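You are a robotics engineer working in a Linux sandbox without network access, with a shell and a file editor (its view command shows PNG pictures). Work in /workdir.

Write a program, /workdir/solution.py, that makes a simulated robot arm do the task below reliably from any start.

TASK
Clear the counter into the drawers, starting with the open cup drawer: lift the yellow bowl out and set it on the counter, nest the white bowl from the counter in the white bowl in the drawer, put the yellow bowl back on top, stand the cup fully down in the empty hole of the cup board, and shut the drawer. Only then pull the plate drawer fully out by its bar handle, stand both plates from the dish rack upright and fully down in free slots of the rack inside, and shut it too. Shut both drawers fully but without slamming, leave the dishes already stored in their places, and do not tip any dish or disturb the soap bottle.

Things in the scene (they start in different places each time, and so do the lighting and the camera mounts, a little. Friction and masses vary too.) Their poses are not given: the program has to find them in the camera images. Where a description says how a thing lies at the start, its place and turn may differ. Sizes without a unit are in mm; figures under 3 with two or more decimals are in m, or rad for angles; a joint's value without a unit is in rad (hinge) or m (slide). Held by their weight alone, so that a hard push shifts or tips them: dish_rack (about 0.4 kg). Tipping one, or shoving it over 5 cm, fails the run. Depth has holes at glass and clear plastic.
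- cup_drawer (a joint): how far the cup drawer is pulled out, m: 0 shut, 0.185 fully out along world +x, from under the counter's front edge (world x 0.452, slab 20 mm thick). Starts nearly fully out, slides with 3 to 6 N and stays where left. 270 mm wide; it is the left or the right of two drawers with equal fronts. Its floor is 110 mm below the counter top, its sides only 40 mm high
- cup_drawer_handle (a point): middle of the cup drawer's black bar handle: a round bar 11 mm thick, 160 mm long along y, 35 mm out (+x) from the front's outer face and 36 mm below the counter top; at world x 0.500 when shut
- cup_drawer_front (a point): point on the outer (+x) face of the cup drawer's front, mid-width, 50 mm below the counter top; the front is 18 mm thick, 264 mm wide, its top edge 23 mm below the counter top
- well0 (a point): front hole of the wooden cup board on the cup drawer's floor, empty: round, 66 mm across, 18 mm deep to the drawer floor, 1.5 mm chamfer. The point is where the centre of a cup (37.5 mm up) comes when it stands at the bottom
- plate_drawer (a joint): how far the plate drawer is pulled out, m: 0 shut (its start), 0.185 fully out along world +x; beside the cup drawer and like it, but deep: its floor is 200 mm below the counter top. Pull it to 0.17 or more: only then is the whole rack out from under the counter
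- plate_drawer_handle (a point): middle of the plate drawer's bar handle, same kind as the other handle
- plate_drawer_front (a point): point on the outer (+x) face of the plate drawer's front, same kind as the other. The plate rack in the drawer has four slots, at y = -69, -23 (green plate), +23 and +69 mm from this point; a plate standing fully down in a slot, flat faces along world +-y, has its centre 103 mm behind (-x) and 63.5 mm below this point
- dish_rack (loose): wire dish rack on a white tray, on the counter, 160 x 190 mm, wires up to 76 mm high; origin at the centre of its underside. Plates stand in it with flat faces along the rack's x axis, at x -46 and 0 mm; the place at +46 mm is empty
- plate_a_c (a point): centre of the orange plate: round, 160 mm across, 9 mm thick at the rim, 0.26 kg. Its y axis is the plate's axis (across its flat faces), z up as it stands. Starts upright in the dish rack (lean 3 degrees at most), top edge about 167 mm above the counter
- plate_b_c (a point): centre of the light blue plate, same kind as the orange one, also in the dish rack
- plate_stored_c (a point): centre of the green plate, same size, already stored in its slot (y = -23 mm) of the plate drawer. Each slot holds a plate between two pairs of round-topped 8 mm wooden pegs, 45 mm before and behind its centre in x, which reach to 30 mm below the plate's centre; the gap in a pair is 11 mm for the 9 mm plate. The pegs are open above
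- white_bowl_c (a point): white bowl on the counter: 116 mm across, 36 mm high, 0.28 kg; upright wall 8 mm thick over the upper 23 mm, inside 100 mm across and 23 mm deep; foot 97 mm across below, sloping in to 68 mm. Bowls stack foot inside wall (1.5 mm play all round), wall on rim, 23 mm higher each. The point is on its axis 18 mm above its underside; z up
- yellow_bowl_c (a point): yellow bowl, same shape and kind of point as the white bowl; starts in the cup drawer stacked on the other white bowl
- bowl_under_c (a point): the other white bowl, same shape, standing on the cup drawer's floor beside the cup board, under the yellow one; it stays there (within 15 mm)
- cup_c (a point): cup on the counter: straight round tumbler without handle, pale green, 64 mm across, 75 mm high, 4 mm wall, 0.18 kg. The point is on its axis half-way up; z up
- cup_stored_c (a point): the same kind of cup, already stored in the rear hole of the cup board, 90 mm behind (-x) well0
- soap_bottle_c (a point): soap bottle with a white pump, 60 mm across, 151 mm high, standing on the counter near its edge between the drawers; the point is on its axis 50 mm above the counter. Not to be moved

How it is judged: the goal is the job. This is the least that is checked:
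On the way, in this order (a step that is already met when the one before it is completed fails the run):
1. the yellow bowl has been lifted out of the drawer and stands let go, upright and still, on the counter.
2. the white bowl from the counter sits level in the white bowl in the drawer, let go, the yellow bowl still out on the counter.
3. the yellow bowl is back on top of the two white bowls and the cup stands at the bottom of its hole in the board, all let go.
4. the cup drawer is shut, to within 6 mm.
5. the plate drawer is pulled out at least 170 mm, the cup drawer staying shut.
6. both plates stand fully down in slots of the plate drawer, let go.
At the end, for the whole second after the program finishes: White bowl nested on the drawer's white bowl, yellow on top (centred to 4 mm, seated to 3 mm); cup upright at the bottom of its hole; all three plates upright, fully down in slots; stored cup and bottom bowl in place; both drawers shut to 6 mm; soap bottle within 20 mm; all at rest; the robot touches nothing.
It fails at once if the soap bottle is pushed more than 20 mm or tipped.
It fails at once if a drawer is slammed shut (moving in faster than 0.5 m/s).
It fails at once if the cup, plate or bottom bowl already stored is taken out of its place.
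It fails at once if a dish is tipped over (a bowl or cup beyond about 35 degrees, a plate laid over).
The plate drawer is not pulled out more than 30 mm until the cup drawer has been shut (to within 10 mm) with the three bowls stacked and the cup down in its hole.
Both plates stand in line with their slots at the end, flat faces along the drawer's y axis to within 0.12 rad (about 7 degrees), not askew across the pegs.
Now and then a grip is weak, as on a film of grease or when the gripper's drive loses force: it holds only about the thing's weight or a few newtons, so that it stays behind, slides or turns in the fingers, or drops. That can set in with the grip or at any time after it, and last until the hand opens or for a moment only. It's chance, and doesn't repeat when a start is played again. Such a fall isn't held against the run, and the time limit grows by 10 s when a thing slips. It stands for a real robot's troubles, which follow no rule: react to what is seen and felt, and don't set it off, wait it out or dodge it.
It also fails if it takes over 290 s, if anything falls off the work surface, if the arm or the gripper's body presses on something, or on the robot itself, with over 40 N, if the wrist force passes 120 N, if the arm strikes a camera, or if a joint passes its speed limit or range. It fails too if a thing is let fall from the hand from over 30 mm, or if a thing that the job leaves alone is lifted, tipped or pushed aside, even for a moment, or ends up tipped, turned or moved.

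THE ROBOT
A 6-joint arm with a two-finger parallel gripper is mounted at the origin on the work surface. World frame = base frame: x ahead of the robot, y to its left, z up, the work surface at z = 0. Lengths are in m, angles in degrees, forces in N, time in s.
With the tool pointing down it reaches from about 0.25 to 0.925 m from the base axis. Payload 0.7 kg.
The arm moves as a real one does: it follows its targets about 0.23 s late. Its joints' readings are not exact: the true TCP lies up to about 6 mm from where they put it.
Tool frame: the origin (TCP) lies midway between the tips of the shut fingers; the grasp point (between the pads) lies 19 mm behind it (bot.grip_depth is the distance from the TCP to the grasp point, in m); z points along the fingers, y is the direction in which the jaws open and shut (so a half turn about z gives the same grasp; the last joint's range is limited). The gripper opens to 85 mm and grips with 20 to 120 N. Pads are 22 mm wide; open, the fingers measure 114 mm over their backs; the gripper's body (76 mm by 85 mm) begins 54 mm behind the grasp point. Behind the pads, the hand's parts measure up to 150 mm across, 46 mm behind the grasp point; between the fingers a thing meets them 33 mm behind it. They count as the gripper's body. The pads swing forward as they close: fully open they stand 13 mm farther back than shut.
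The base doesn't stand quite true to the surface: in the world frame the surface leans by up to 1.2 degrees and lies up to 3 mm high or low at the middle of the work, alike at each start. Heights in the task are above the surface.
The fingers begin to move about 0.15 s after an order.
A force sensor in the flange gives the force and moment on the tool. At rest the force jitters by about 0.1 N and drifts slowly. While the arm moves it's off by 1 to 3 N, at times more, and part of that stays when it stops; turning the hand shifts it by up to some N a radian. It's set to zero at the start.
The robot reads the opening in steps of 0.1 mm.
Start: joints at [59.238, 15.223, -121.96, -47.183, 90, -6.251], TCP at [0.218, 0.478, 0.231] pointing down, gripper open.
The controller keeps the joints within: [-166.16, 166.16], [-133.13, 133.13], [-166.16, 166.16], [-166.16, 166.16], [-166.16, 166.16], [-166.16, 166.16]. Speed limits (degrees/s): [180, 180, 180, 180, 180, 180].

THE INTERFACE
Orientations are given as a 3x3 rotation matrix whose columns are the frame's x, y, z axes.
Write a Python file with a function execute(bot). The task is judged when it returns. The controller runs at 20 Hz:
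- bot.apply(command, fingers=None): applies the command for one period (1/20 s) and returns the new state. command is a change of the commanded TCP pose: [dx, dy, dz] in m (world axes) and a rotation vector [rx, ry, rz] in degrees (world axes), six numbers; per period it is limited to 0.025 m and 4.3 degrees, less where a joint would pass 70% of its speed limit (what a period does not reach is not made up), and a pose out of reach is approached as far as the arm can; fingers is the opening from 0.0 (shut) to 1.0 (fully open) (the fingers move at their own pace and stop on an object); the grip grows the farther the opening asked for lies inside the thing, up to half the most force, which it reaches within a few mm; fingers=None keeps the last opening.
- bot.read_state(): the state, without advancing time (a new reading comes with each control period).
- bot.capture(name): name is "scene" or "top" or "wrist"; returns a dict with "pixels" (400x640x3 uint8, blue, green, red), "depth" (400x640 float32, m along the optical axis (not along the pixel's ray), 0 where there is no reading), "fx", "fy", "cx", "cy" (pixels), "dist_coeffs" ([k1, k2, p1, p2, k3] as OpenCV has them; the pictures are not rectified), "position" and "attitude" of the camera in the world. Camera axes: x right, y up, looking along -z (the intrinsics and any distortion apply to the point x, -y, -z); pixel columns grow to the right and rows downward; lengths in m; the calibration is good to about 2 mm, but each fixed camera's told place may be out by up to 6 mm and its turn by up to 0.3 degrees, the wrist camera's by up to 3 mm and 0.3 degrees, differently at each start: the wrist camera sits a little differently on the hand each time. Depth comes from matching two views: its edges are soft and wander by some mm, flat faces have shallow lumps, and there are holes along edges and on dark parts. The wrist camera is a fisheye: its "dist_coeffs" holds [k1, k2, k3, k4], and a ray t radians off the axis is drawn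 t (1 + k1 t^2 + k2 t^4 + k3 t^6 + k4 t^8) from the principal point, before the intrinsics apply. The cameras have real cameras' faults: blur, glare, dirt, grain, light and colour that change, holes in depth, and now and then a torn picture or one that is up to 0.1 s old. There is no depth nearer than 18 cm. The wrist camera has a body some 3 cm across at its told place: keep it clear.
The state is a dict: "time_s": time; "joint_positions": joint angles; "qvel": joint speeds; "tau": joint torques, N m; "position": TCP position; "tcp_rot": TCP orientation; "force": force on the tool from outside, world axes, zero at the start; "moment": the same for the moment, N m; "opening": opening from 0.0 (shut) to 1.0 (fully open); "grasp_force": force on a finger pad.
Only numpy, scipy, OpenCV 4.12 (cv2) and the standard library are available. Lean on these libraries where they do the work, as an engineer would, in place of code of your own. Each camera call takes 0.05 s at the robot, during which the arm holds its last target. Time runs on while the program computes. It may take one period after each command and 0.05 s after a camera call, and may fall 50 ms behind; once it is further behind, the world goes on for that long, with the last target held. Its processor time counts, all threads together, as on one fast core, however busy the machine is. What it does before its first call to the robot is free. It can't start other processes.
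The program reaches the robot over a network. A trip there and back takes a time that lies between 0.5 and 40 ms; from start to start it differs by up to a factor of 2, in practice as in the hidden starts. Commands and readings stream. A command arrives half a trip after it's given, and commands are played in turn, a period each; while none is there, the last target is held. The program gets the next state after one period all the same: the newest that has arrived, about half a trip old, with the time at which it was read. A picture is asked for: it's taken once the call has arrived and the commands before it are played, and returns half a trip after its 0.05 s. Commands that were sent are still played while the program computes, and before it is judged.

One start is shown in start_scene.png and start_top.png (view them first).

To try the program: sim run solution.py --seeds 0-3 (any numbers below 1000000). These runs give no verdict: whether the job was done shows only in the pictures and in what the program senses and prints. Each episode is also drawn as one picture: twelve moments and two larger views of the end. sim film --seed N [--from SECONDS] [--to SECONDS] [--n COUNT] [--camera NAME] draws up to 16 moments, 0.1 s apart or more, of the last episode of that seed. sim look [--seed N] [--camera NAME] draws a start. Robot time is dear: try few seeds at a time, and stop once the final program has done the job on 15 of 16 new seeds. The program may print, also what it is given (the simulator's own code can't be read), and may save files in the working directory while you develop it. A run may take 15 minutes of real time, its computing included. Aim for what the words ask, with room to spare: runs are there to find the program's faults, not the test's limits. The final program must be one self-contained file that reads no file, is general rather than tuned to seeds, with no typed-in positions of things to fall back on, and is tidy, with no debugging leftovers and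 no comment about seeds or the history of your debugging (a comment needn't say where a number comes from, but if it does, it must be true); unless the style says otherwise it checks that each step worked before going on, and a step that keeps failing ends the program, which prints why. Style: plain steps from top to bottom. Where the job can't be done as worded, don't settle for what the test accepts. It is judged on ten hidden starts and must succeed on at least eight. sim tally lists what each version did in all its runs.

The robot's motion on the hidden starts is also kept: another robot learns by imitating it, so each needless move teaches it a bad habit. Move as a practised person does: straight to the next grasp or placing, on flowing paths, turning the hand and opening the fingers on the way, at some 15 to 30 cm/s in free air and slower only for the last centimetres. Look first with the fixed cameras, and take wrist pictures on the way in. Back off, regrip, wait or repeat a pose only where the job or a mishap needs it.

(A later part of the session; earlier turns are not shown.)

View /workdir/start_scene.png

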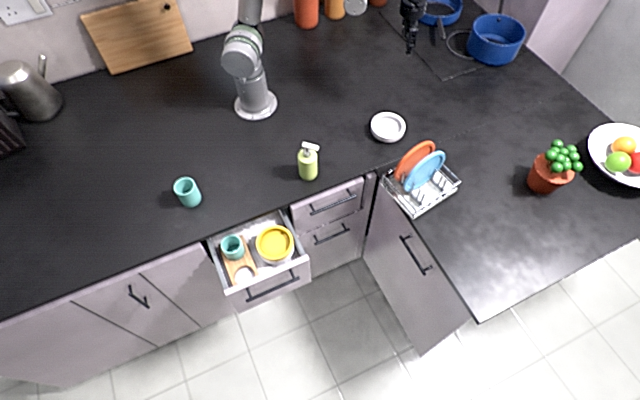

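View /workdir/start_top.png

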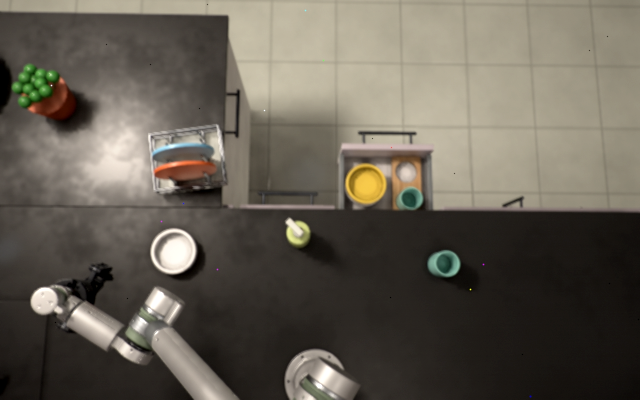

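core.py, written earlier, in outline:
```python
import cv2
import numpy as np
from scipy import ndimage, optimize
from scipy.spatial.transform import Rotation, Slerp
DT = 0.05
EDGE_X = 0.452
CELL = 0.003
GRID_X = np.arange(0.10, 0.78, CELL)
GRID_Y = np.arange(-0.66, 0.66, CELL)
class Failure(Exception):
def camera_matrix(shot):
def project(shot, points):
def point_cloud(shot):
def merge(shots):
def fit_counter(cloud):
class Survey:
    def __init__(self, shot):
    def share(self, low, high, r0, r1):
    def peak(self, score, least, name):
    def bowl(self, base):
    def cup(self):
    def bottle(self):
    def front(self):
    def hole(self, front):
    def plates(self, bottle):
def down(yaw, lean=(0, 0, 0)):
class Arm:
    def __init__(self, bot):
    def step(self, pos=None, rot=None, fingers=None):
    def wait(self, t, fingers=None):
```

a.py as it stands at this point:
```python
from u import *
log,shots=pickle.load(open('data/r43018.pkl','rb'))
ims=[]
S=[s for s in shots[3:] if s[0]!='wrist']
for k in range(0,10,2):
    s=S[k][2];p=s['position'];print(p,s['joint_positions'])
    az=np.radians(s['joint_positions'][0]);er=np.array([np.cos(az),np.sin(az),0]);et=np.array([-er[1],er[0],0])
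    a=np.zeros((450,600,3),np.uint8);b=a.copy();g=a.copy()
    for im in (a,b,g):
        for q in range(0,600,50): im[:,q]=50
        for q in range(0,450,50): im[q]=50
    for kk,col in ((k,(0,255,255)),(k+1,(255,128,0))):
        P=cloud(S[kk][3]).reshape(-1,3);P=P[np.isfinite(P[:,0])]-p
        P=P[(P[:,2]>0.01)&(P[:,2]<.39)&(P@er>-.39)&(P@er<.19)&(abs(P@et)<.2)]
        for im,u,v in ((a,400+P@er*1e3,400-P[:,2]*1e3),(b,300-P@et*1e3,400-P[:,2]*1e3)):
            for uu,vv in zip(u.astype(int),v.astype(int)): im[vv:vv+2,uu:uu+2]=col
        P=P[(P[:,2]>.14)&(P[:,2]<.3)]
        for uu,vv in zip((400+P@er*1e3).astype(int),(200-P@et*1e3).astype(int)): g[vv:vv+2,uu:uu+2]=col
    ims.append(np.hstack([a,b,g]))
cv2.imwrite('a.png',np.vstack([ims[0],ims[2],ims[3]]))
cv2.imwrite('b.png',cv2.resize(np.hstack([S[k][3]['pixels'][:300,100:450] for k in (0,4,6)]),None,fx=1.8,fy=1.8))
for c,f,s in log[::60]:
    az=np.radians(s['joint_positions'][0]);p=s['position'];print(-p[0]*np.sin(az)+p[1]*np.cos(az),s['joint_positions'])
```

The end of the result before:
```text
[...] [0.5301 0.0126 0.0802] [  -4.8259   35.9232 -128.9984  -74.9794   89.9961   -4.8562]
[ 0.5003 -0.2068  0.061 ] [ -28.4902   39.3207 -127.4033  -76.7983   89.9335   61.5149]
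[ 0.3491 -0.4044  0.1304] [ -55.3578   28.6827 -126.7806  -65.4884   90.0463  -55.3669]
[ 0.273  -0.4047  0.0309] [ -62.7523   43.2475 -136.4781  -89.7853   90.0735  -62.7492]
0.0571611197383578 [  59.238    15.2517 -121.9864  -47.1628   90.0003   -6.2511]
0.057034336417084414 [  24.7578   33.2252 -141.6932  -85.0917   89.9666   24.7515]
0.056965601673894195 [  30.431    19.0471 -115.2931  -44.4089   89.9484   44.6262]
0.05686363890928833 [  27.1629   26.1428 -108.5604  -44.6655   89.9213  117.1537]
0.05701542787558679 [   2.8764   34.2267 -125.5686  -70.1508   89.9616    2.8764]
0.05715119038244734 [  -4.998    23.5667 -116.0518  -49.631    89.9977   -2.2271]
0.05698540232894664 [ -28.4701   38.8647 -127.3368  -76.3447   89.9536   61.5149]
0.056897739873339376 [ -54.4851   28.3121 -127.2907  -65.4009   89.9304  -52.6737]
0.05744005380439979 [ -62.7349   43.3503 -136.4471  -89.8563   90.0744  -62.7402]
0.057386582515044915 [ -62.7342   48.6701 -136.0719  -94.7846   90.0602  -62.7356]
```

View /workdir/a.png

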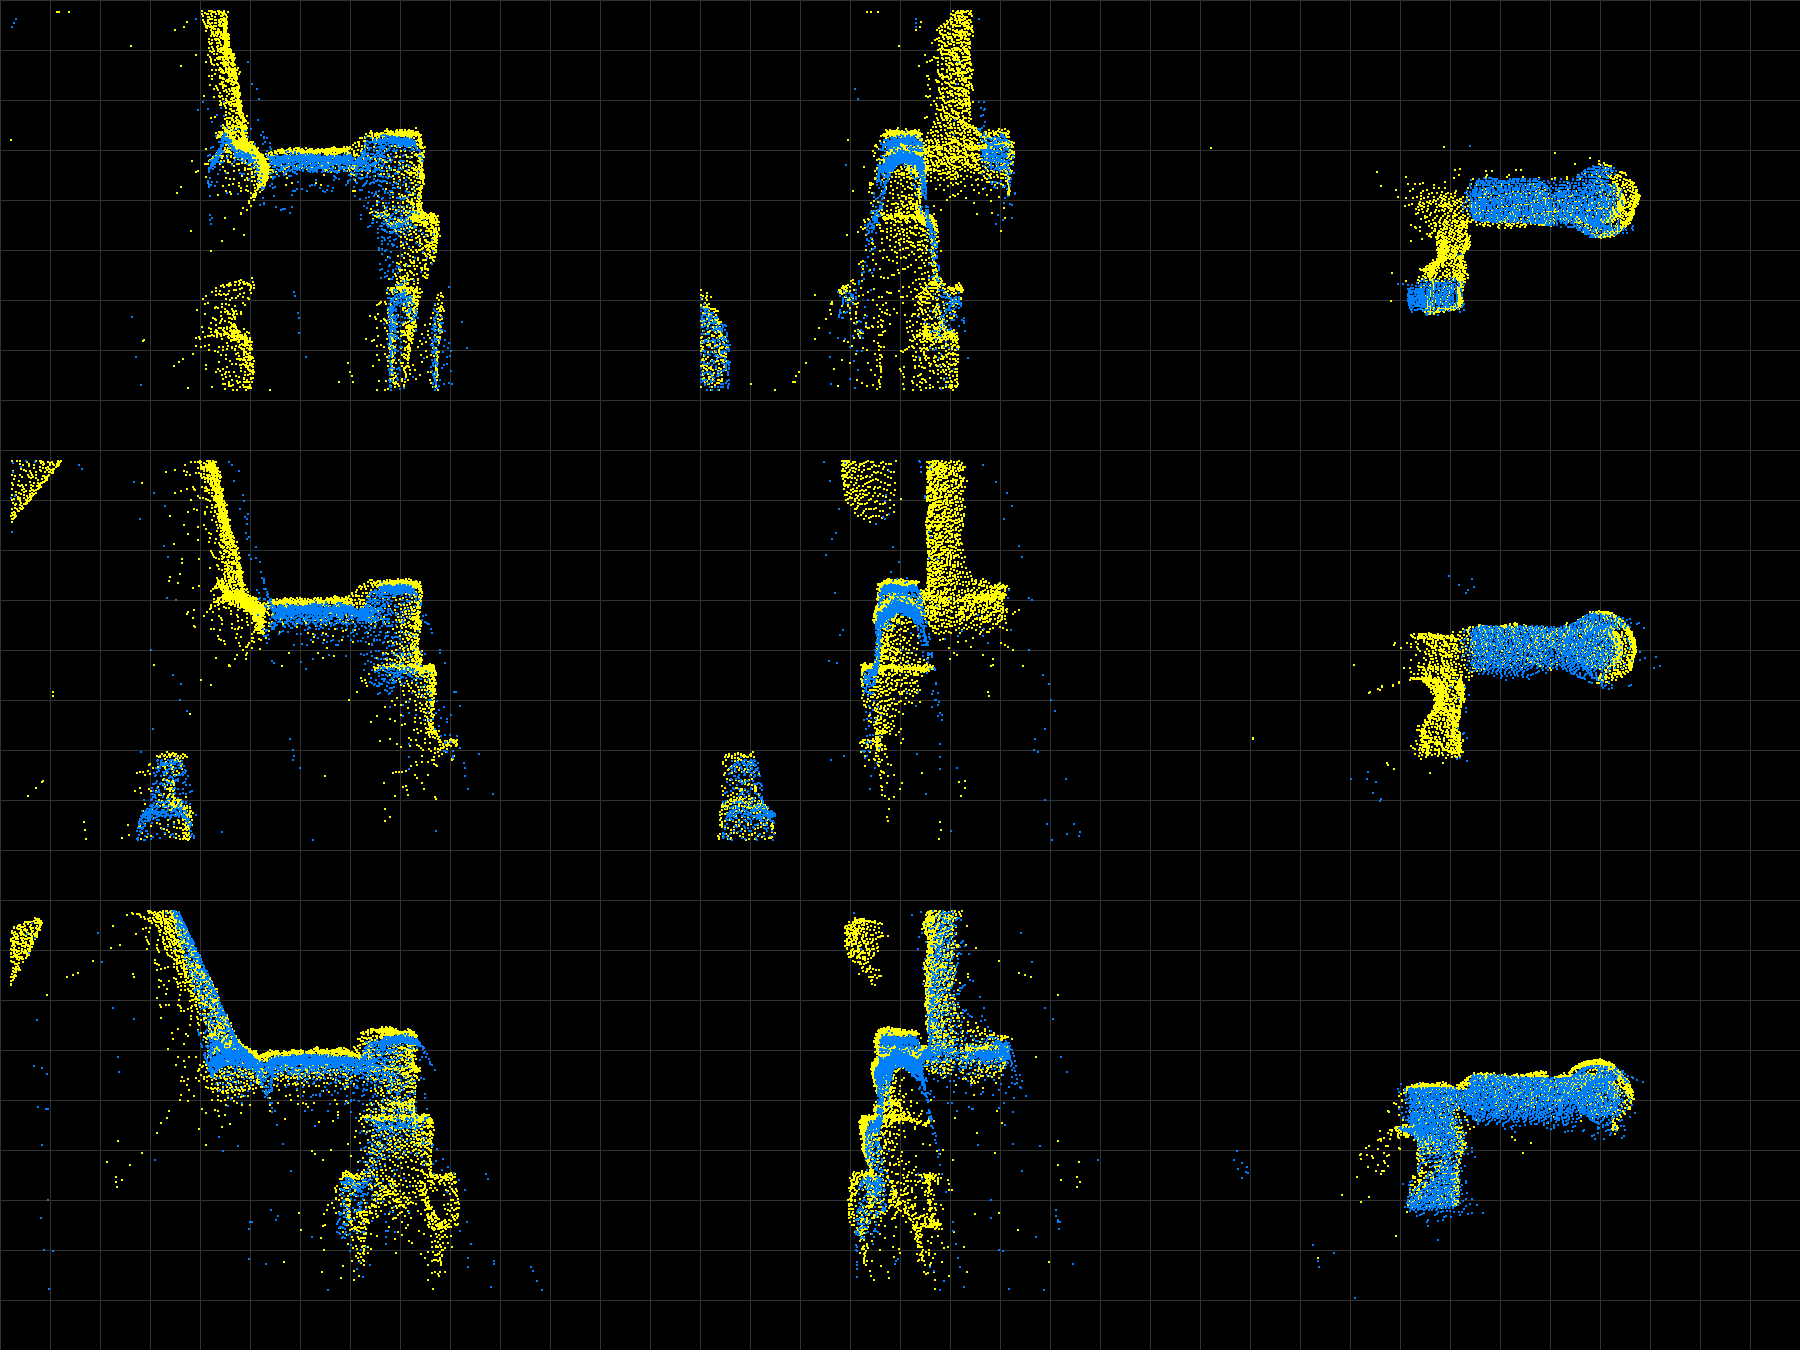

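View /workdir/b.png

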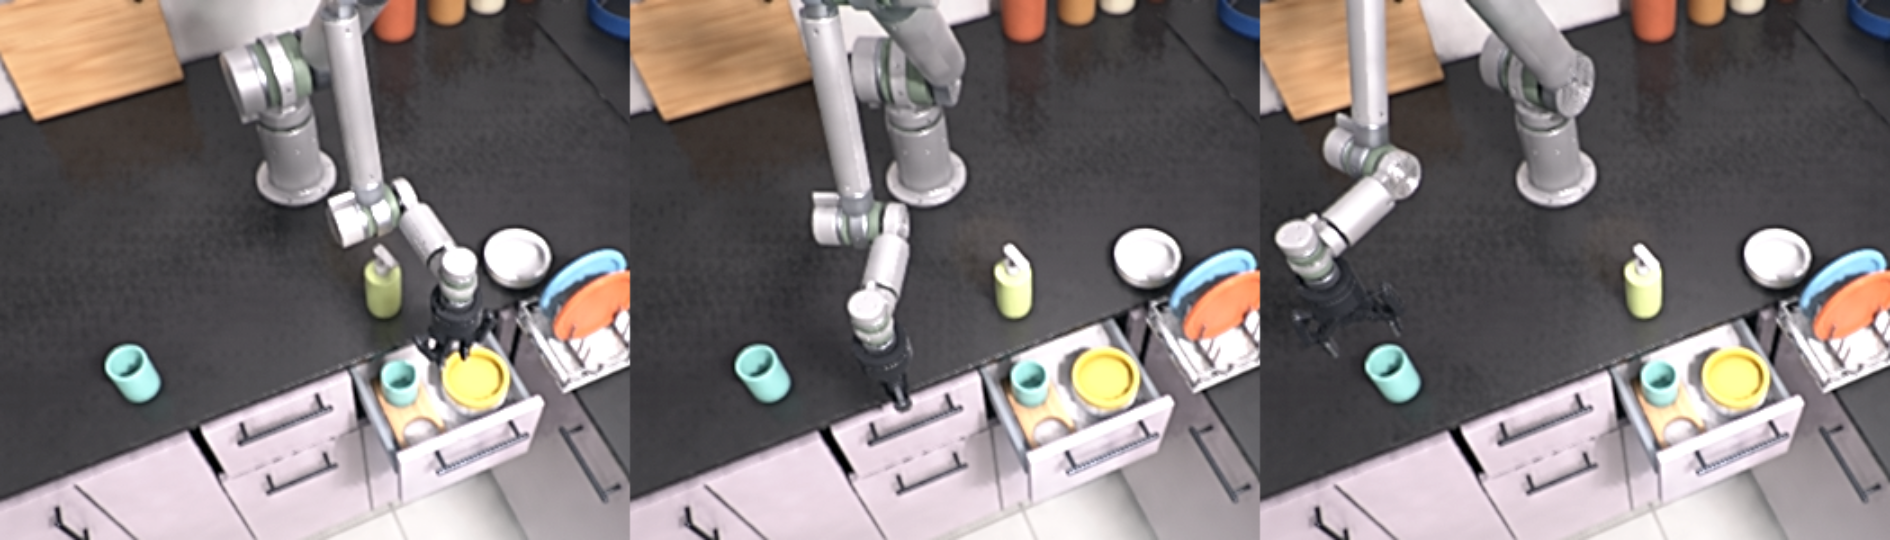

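```bash
cd /workdir; cat > fit.py <<'E'

UP = np.array([0, 0, 1.0])

def arcs(centre, radius, axis=UP, count=28):
    """A circle as short strokes: count x 5 x 3 points."""
    a = np.cross(axis, [0.6, 0.8, 0.0] if abs(axis[2]) > 0.7 else UP)
    a /= np.linalg.norm(a)
    angle = np.linspace(0, 2 * np.pi, count * 5, endpoint=False).reshape(count, 5, 1)
    return centre + radius * (a * np.cos(angle) + np.cross(axis, a) * np.sin(angle))

def strokes(a, b, count):
    return np.linspace(a, b, count * 5).reshape(count, 5, 3)

def vessel_edges(rim, eye, outer, inner, wall, depth):
    """Edges of an upright round vessel that are seen from the eye."""
    foot = arcs(rim - UP * wall, outer)
    middle = foot[:, 2]
    foot = foot[np.sum((middle - rim)[:, :2] * (eye - middle)[:, :2], 1) > 0.2 * outer * np.linalg.norm((eye - rim)[:2])]
    floor = arcs(rim - UP * depth, inner)
    middle = floor[:, 2]
    through = middle + (eye - middle) * depth / (eye[2] - middle[:, 2:])
    floor = floor[np.linalg.norm(through - rim, axis=1) < inner - 0.003]
    return np.concatenate([arcs(rim, outer), arcs(rim, inner), foot, floor])

def plate_edges(centre, normal, eye, floor):
    side = np.sign((eye - centre) @ normal)
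    out = []
    for s in (1, -1):
        ring = arcs(centre + s * .0045 * normal, .08, normal, 40)
        middle = ring[:, 2]
        radial = middle - centre - s * .0045 * normal
        facing = np.sum(radial * (eye - middle), 1) > 0
        out.append(ring[(facing | (s * ((eye - centre) @ normal) > .02)) & (middle[:, 2] > floor)])
    return np.concatenate(out)

def unhidden(edges, shot, state):
    """The strokes that the fingers and the hand do not cover."""
    rot, tcp = state["tcp_rot"], state["position"]
    eye, point = (shot["position"] - tcp) @ rot, (edges[:, 2] - tcp) @ rot
    gap = state["opening"] * .0425
    tip = -.013 * state["opening"] ** 2
    hidden = np.zeros(len(edges), bool)
    for x in (.013, -.011):
        t = (x - eye[0]) / (point[:, 0] - eye[0])
        hit = eye + t[:, None] * (point - eye)
        side = abs(hit[:, 1])
        finger = (hit[:, 2] < tip + .005) & (side > gap - .004) & (side < gap + .014 + (tip - hit[:, 2]) * .6)
        hidden |= (t > 0) & (t < 1.03) & (finger | (hit[:, 2] < -.045) & (side < .085))
    return edges[~hidden]

def fit_edges(shot, edges, pivot, sigma, reach, dbg=None):
    """Shift (m) and turn (rad, about the pivot) that lay the strokes on the picture's edges."""
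    image = cv2.GaussianBlur(shot["pixels"].astype(np.float32), (0, 0), 0.7)
    slope = [cv2.Sobel(image, -1, 1, 0, scale=1 / 8), cv2.Sobel(image, -1, 0, 1, scale=1 / 8)]

    def pixels(pose):
        moved = Rotation.from_rotvec(pose[3:]).apply(edges.reshape(-1, 3) - pivot) + pivot + pose[:3]
        return project(shot, moved).reshape(-1, 5, 2)

    def linearise(pose):
        uv = pixels(pose)
        along = uv[:, 4] - uv[:, 0]
        normal = along[:, ::-1] * [1, -1] / np.linalg.norm(along, axis=1, keepdims=True)
        return uv, normal, np.stack([(pixels(pose + 1e-4 * e) - uv)[:, 2] / 1e-4 for e in np.eye(6)], -1)

    def contrast(uv, normal):
        grid = uv.reshape(len(uv), -1, 2).astype(np.float32)
        across = sum(cv2.remap(s, grid, None, cv2.INTER_LINEAR).reshape(len(uv), -1, 5, 3).mean(2) * normal[None, :, k, None] for k, s in enumerate(slope))
        return np.linalg.norm(across, axis=2)

    pose = np.zeros(6)
    uv, normal, jacobian = linearise(pose)
    shifts = np.stack(np.meshgrid(*[np.linspace(-r, r, 2 * round(r / .0015) + 1) for r in reach]), -1).reshape(-1, 3)
    tried = uv + np.einsum("sij,nj->nsi", jacobian[..., :3], shifts)[:, :, None]
    pose[:3] = shifts[np.argmax(np.sqrt(contrast(tried, normal)).sum(1))]
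    for span in (3, 2, 1.5, 1.5):
        uv, normal, jacobian = linearise(pose)
        offsets = np.arange(-span, span + .01, .25)
        profile = contrast(uv + offsets[:, None, None, None] * normal[:, None], normal)
        crest = (profile[1:-1] >= profile[:-2]) & (profile[1:-1] > profile[2:])
        strength = crest * profile[1:-1]
        best = np.argmax(strength * np.exp(-.5 * (offsets[1:-1, None] / span) ** 2), 0)
        found, strength = offsets[1:-1][best], strength[best, np.arange(len(best))]
        weight = np.sqrt(np.clip((strength - 1) / 8, 0, 1))
        rows = np.einsum("si,sij->sj", normal, jacobian) * sigma
        residual = lambda x: np.r_[weight * (rows @ x - found) / .35, x + pose / sigma]
        loss = lambda z: np.where(np.arange(len(z)) < len(found), [np.log1p(z), 1 / (1 + z), -1 / (1 + z) ** 2], [z, np.ones_like(z), 0 * z])
        x = optimize.least_squares(residual, np.zeros(6), lambda x: np.r_[weight[:, None] * rows / .35, np.eye(6)], loss=loss, max_nfev=10).x
        pose = pose + x * sigma
    good = (abs(rows @ x - found) < .6) & (strength > 2)
    if dbg is not None: dbg.append((shot, pixels(pose), good))
    return pose, float(np.mean(good))
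E
cat > viz.py <<'E'
import cv2,numpy as np
def tile(shot,uv,good,size=460):
    p=uv.reshape(-1,2);c=(p.min(0)+p.max(0))/2;h=max((p.max(0)-p.min(0)).max()/2*1.25,25);k=size/(2*h)
    M=np.array([[k,0,size/2-k*c[0]],[0,k,size/2-k*c[1]]])
    im=cv2.warpAffine(shot['pixels'],M,(size,size),flags=cv2.INTER_CUBIC)
    for s,g in zip(uv,good):
        for q in s[1:4:1]@M[:,:2].T+M[:,2]: cv2.circle(im,tuple(np.rint(q).astype(int)),1,(255,0,255) if g else (0,0,255),-1 if g else 1)
    return im
def sheet(ims,name,n=4):
    while len(ims)%n: ims.append(0*ims[0])
    cv2.imwrite(name,np.vstack([np.hstack(ims[i:i+n]) for i in range(0,len(ims),n)]))
E
cat > a.py <<'E'
from core import *
exec(open('fit.py').read())
from viz import *
import pickle,time
np.set_printoptions(precision=4,suppress=True)
log,shots=pickle.load(open('data/r43018.pkl','rb'))
s=Survey(merge([x[3] for x in shots[:3]]))
f=s.front();b=s.bottle();pl,yaw=s.plates(b);Y=s.bowl(-.087);Wb=s.bowl(0);C=s.cup();Hh=s.hole(f);print(s.plane)
W=[x for x in shots if x[0]=='wrist'];dbg=[]
def at(xy,h): return np.r_[xy,h+s.plane@[*xy,1]]
def run(name,k,c,mk,sig=[.01,.01,.01,1e-4,1e-4,1e-4],dz=None):
    sh,st=W[k][3],W[k][2];t=time.time()
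    pose,q=fit_edges(sh,unhidden(mk(c,sh['position']),sh,st),c,np.array(sig),(.015,.015,0),dbg)
    t=time.time()-t;p=c+pose[:3];z=None
    if dz:
        P=point_cloud(sh);r=np.hypot(*(P-p)[:,:2].T);z=P[(r>dz[0])&(r<dz[1]),2];z=(round(np.median(z)+dz[2],4),len(z))
    print(name,k,p,np.degrees(pose[3:]).round(1),round(q,2),round(t,3),z)
bowl=lambda c,e:vessel_edges(c,e,.058,.05,.023,.023)
cup=lambda c,e:vessel_edges(c,e,.032,.028,.075,.07)
for k in (0,1,2): run('W',k,at(Wb,.036),bowl,dz=(0,.035,.023))
for k in (0,3,4,5): run('Y',k,at(Y,-.051),bowl,dz=(0,.035,.023))
for k in (3,4,5): run('H',k,at(Hh,-.092),lambda c,e:arcs(c,.0345),dz=(0,.02,.018))
for k in (7,8,9,10,11,12): run('C',k,at(C,.075),cup,dz=(.05,.08,.075))
n=np.array([np.cos(yaw),np.sin(yaw),0])
for j in (0,1):
  for k in (0,1,2,3): run('P%d'%j,k,at(pl[j],.087),lambda c,e:plate_edges(c,n,e,.07),sig=[.01,.01,.01,1e-4,.04,.04])
sheet([tile(*d,size=320) for d in dbg],'a.png',6)
E
python3 a.py
```

View /workdir/a.png

```text
front 0.6 bottle 0.94 plates 0.22 bowl 0.78 bowl 0.9 cup 0.8 hole 0.97 [ 0.0047 -0.0116 -0.0034]
W 0 [0.3799 0.2946 0.0275] [-0. -0.  0.] 0.84 0.041 (np.float64(0.0293), 1591)
W 1 [0.3809 0.293  0.0287] [-0. -0. -0.] 0.79 0.039 (np.float64(0.0301), 657)
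W 2 [0.3807 0.2916 0.0283] [-0. -0.  0.] 0.81 0.036 (np.float64(0.0307), 597)
Y 0 [ 0.535   0.1404 -0.0578] [-0. -0. -0.] 0.73 0.054 (np.float64(-0.0566), 821)
Y 3 [ 0.5362  0.1377 -0.0571] [-0. -0. -0.] 0.79 0.057 (np.float64(-0.0557), 561)
Y 4 [ 0.5324  0.1397 -0.0569] [-0. -0. -0.] 0.79 0.049 (np.float64(-0.0557), 1296)
Y 5 [ 0.5309  0.1409 -0.0579] [ 0. -0.  0.] 0.78 0.056 (np.float64(-0.0557), 885)
H 3 [ 0.5838  0.0029 -0.1145] [0. 0. 0.] 0.86 0.035 (np.float64(-0.0961), 113)
H 4 [ 0.5751  0.0108 -0.1102] [-0. -0.  0.] 0.86 0.034 (np.float64(-0.0958), 363)
H 5 [ 0.5742  0.0143 -0.1119] [ 0. -0.  0.] 0.86 0.033 (np.float64(-0.0963), 319)
C 7 [ 0.3465 -0.3977  0.0746] [0. 0. 0.] 0.79 0.05 (np.float64(0.0755), 2668)
C 8 [ 0.3461 -0.3986  0.0748] [ 0. -0.  0.] 0.79 0.05 (np.float64(0.0755), 2824)
C 9 [ 0.3428 -0.3974  0.0744] [-0.  0.  0.] 0.68 0.049 (np.float64(0.0754), 3085)
C 10 [ 0.3463 -0.3971  0.074 ] [ 0. -0.  0.] 0.67 0.05 (np.float64(0.0753), 3346)
C 11 [ 0.3462 -0.3968  0.0744] [-0.  0. -0.] 0.7 0.056 (np.float64(0.0752), 3866)
C 12 [ 0.3466 -0.3973  0.0824] [-0. -0.  0.] 0.51 0.092 (np.float64(0.0756), 1310)
P0 0 [0.5141 0.3249 0.0831] [-0.   0.8 -0.5] 0.6 0.047 None
P0 1 [0.5179 0.3307 0.0806] [-0.   1.5  1. ] 0.81 0.029 None
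P0 2 [0.5225 0.3351 0.0839] [ 0.  -0.1  0.1] 0.63 0.029 None
P0 3 [0.5203 0.3391 0.0707] [0.  0.3 1.6] 1.0 0.029 None
P1 0 [0.5568 0.326  0.0828] [ 0.   0.1 -1.3] 0.66 0.029 None
P1 1 [0.5658 0.3346 0.0729] [0.  1.1 1.2] 0.84 0.036 None
P1 2 [0.5658 0.3388 0.0906] [-0.   1.7  1.1] 0.76 0.03 None
P1 3 [0.5705 0.3355 0.058 ] [0.  0.8 0.6] 0.92 0.028 None
```

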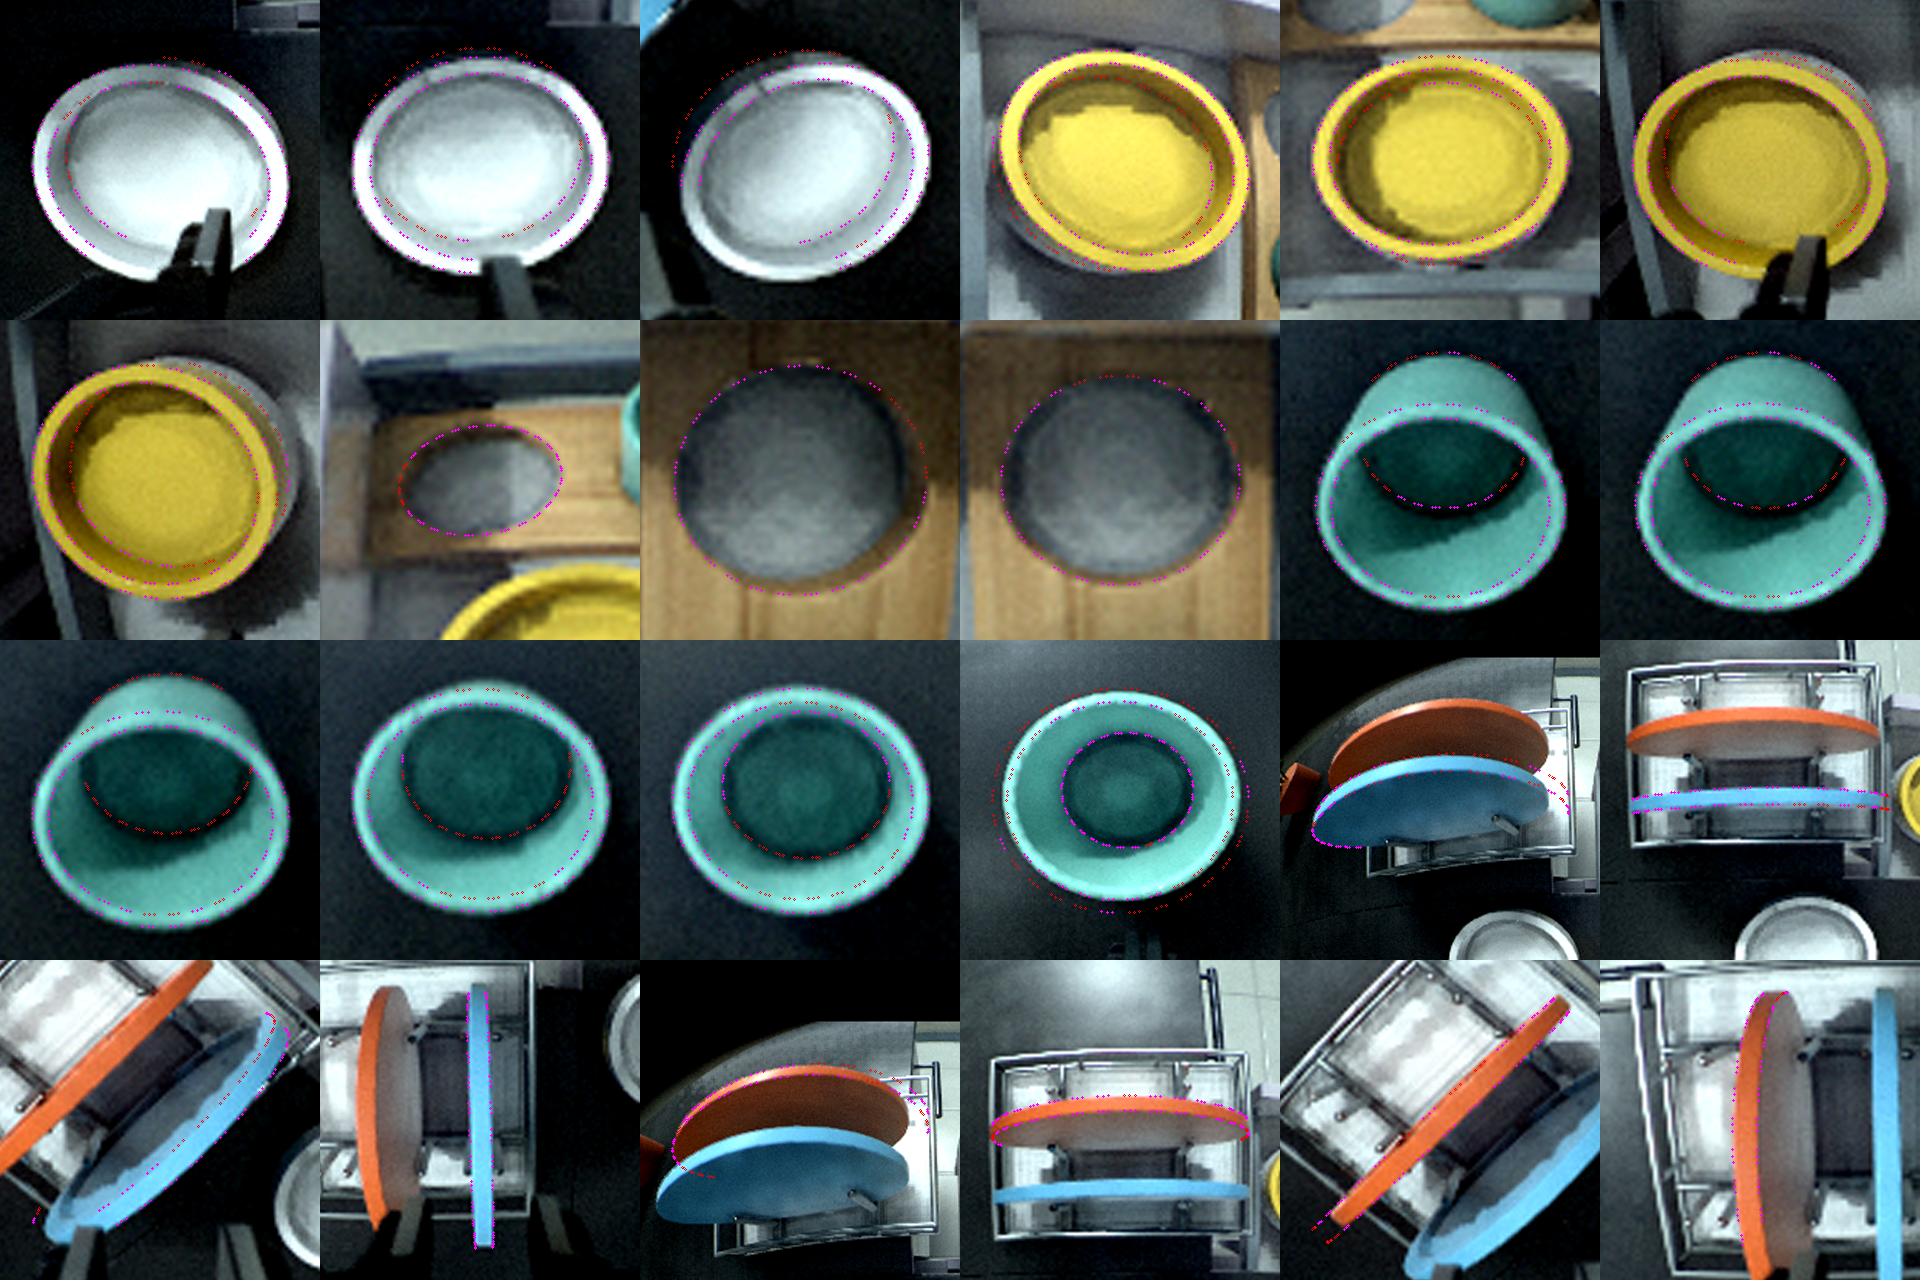

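```bash
cd /workdir; cat > a.py <<'E'
from core import *
exec(open('fit.py').read())
from viz import *
import pickle,time
np.set_printoptions(precision=4,suppress=True)
log,shots=pickle.load(open('data/r43018.pkl','rb'))
W=[x for x in shots if x[0]=='wrist'];dbg=[]
for k,w in enumerate(W):
    P=point_cloud(w[3]);c=w[3]['position'];P=P[(abs(P[:,2])<.015)&(np.hypot(*(P-c)[:,:2].T)<.22)]
    if len(P)<500: continue
    for _ in range(4):
        A=np.c_[P[:,:2]-c[:2],np.ones(len(P))];q=np.linalg.lstsq(A,P[:,2],rcond=None)[0];e=P[:,2]-A@q;P=P[abs(e)<2.5*e.std()]
    print(k,c,q,len(P),e.std().round(4))
a,b=log[538][2],log[553][2];F=b['force']-a['force'];M=b['moment']-a['moment'];print(F,M,'z of contact rel. ref',M[1]/F[0],-M[0]/F[1])
for k in (1,2,3):
    P=point_cloud(W[k][3]);P=P[(P[:,2]>.15)&(P[:,2]<.2)&(P[:,1]>.2)&(P[:,0]>.45)&(P[:,0]<.6)]
    for m in (P[:,0]<.54,P[:,0]>.54):
        if m.sum()>5: print(k,m.sum(),np.percentile(P[m],[5,50,95],axis=0).T.ravel())
def crop(k,x,y,w=160,h=130): return cv2.resize(W[k][3]['pixels'][y:y+h,x:x+w],None,fx=5,fy=5,interpolation=cv2.INTER_CUBIC)
cv2.imwrite('a.png',np.vstack([np.hstack([crop(4,70,160),crop(0,150,20)]),np.hstack([crop(1,240,70),crop(3,220,130)])]))
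E
python3 a.py
```

View /workdir/a.png

```text
0 [0.4667 0.2428 0.2237] [-0.0252 -0.0046 -0.0051] 15324 0.0052
1 [0.5121 0.3329 0.3831] [-0.0118 -0.0332 -0.0053] 12433 0.0041
2 [0.5798 0.2755 0.363 ] [-0.0278 -0.0274 -0.0029] 8518 0.0038
3 [0.5233 0.2497 0.3531] [-0.0149 -0.0131 -0.0037] 6260 0.0048
4 [0.6228 0.0867 0.1837] [-0.0152 -0.0065 -0.0009] 1155 0.0009
5 [0.6117 0.0152 0.2224] [-0.0437 -0.0148 -0.0103] 896 0.001
6 [ 0.5027 -0.2883  0.2037] [-0.0106 -0.0034 -0.0012] 5123 0.0007
7 [ 0.4307 -0.4018  0.2728] [-0.009  -0.0033 -0.    ] 14396 0.0009
8 [ 0.4298 -0.403   0.2733] [-0.0087 -0.0028  0.    ] 14980 0.0009
9 [ 0.4119 -0.4036  0.2708] [-0.0082 -0.0027  0.    ] 16904 0.0009
10 [ 0.3876 -0.4031  0.2724] [-0.008  -0.0024  0.0001] 19226 0.0009
11 [ 0.3641 -0.4028  0.2728] [-0.0079 -0.0021  0.0001] 21043 0.0009
12 [ 0.3542 -0.4022  0.1736] [-0.0077 -0.0023  0.0001] 9339 0.0006
[-14.6045  27.4508  43.0032] [5.2288 2.861  0.0088] z of contact rel. ref -0.1959006735571703 -0.1904783692524212
1 268 [0.5156 0.5198 0.5232 0.3036 0.3339 1.6225 0.1509 0.1557 0.1589]
1 284 [0.5614 0.5646 0.5686 0.3061 0.3351 0.3644 0.1505 0.1552 0.1581]
2 317 [0.5179 0.5221 0.5252 0.3    0.3283 0.3612 0.1508 0.156  0.1589]
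2 290 [0.5638 0.5671 0.5704 0.3005 0.3292 0.3616 0.1506 0.1561 0.1587]
3 226 [0.5174 0.5209 0.5243 0.299  0.3217 0.3467 0.1512 0.1571 0.159 ]
3 276 [0.5621 0.5661 0.57   0.3002 0.3229 0.3467 0.1508 0.1561 0.1585]
```

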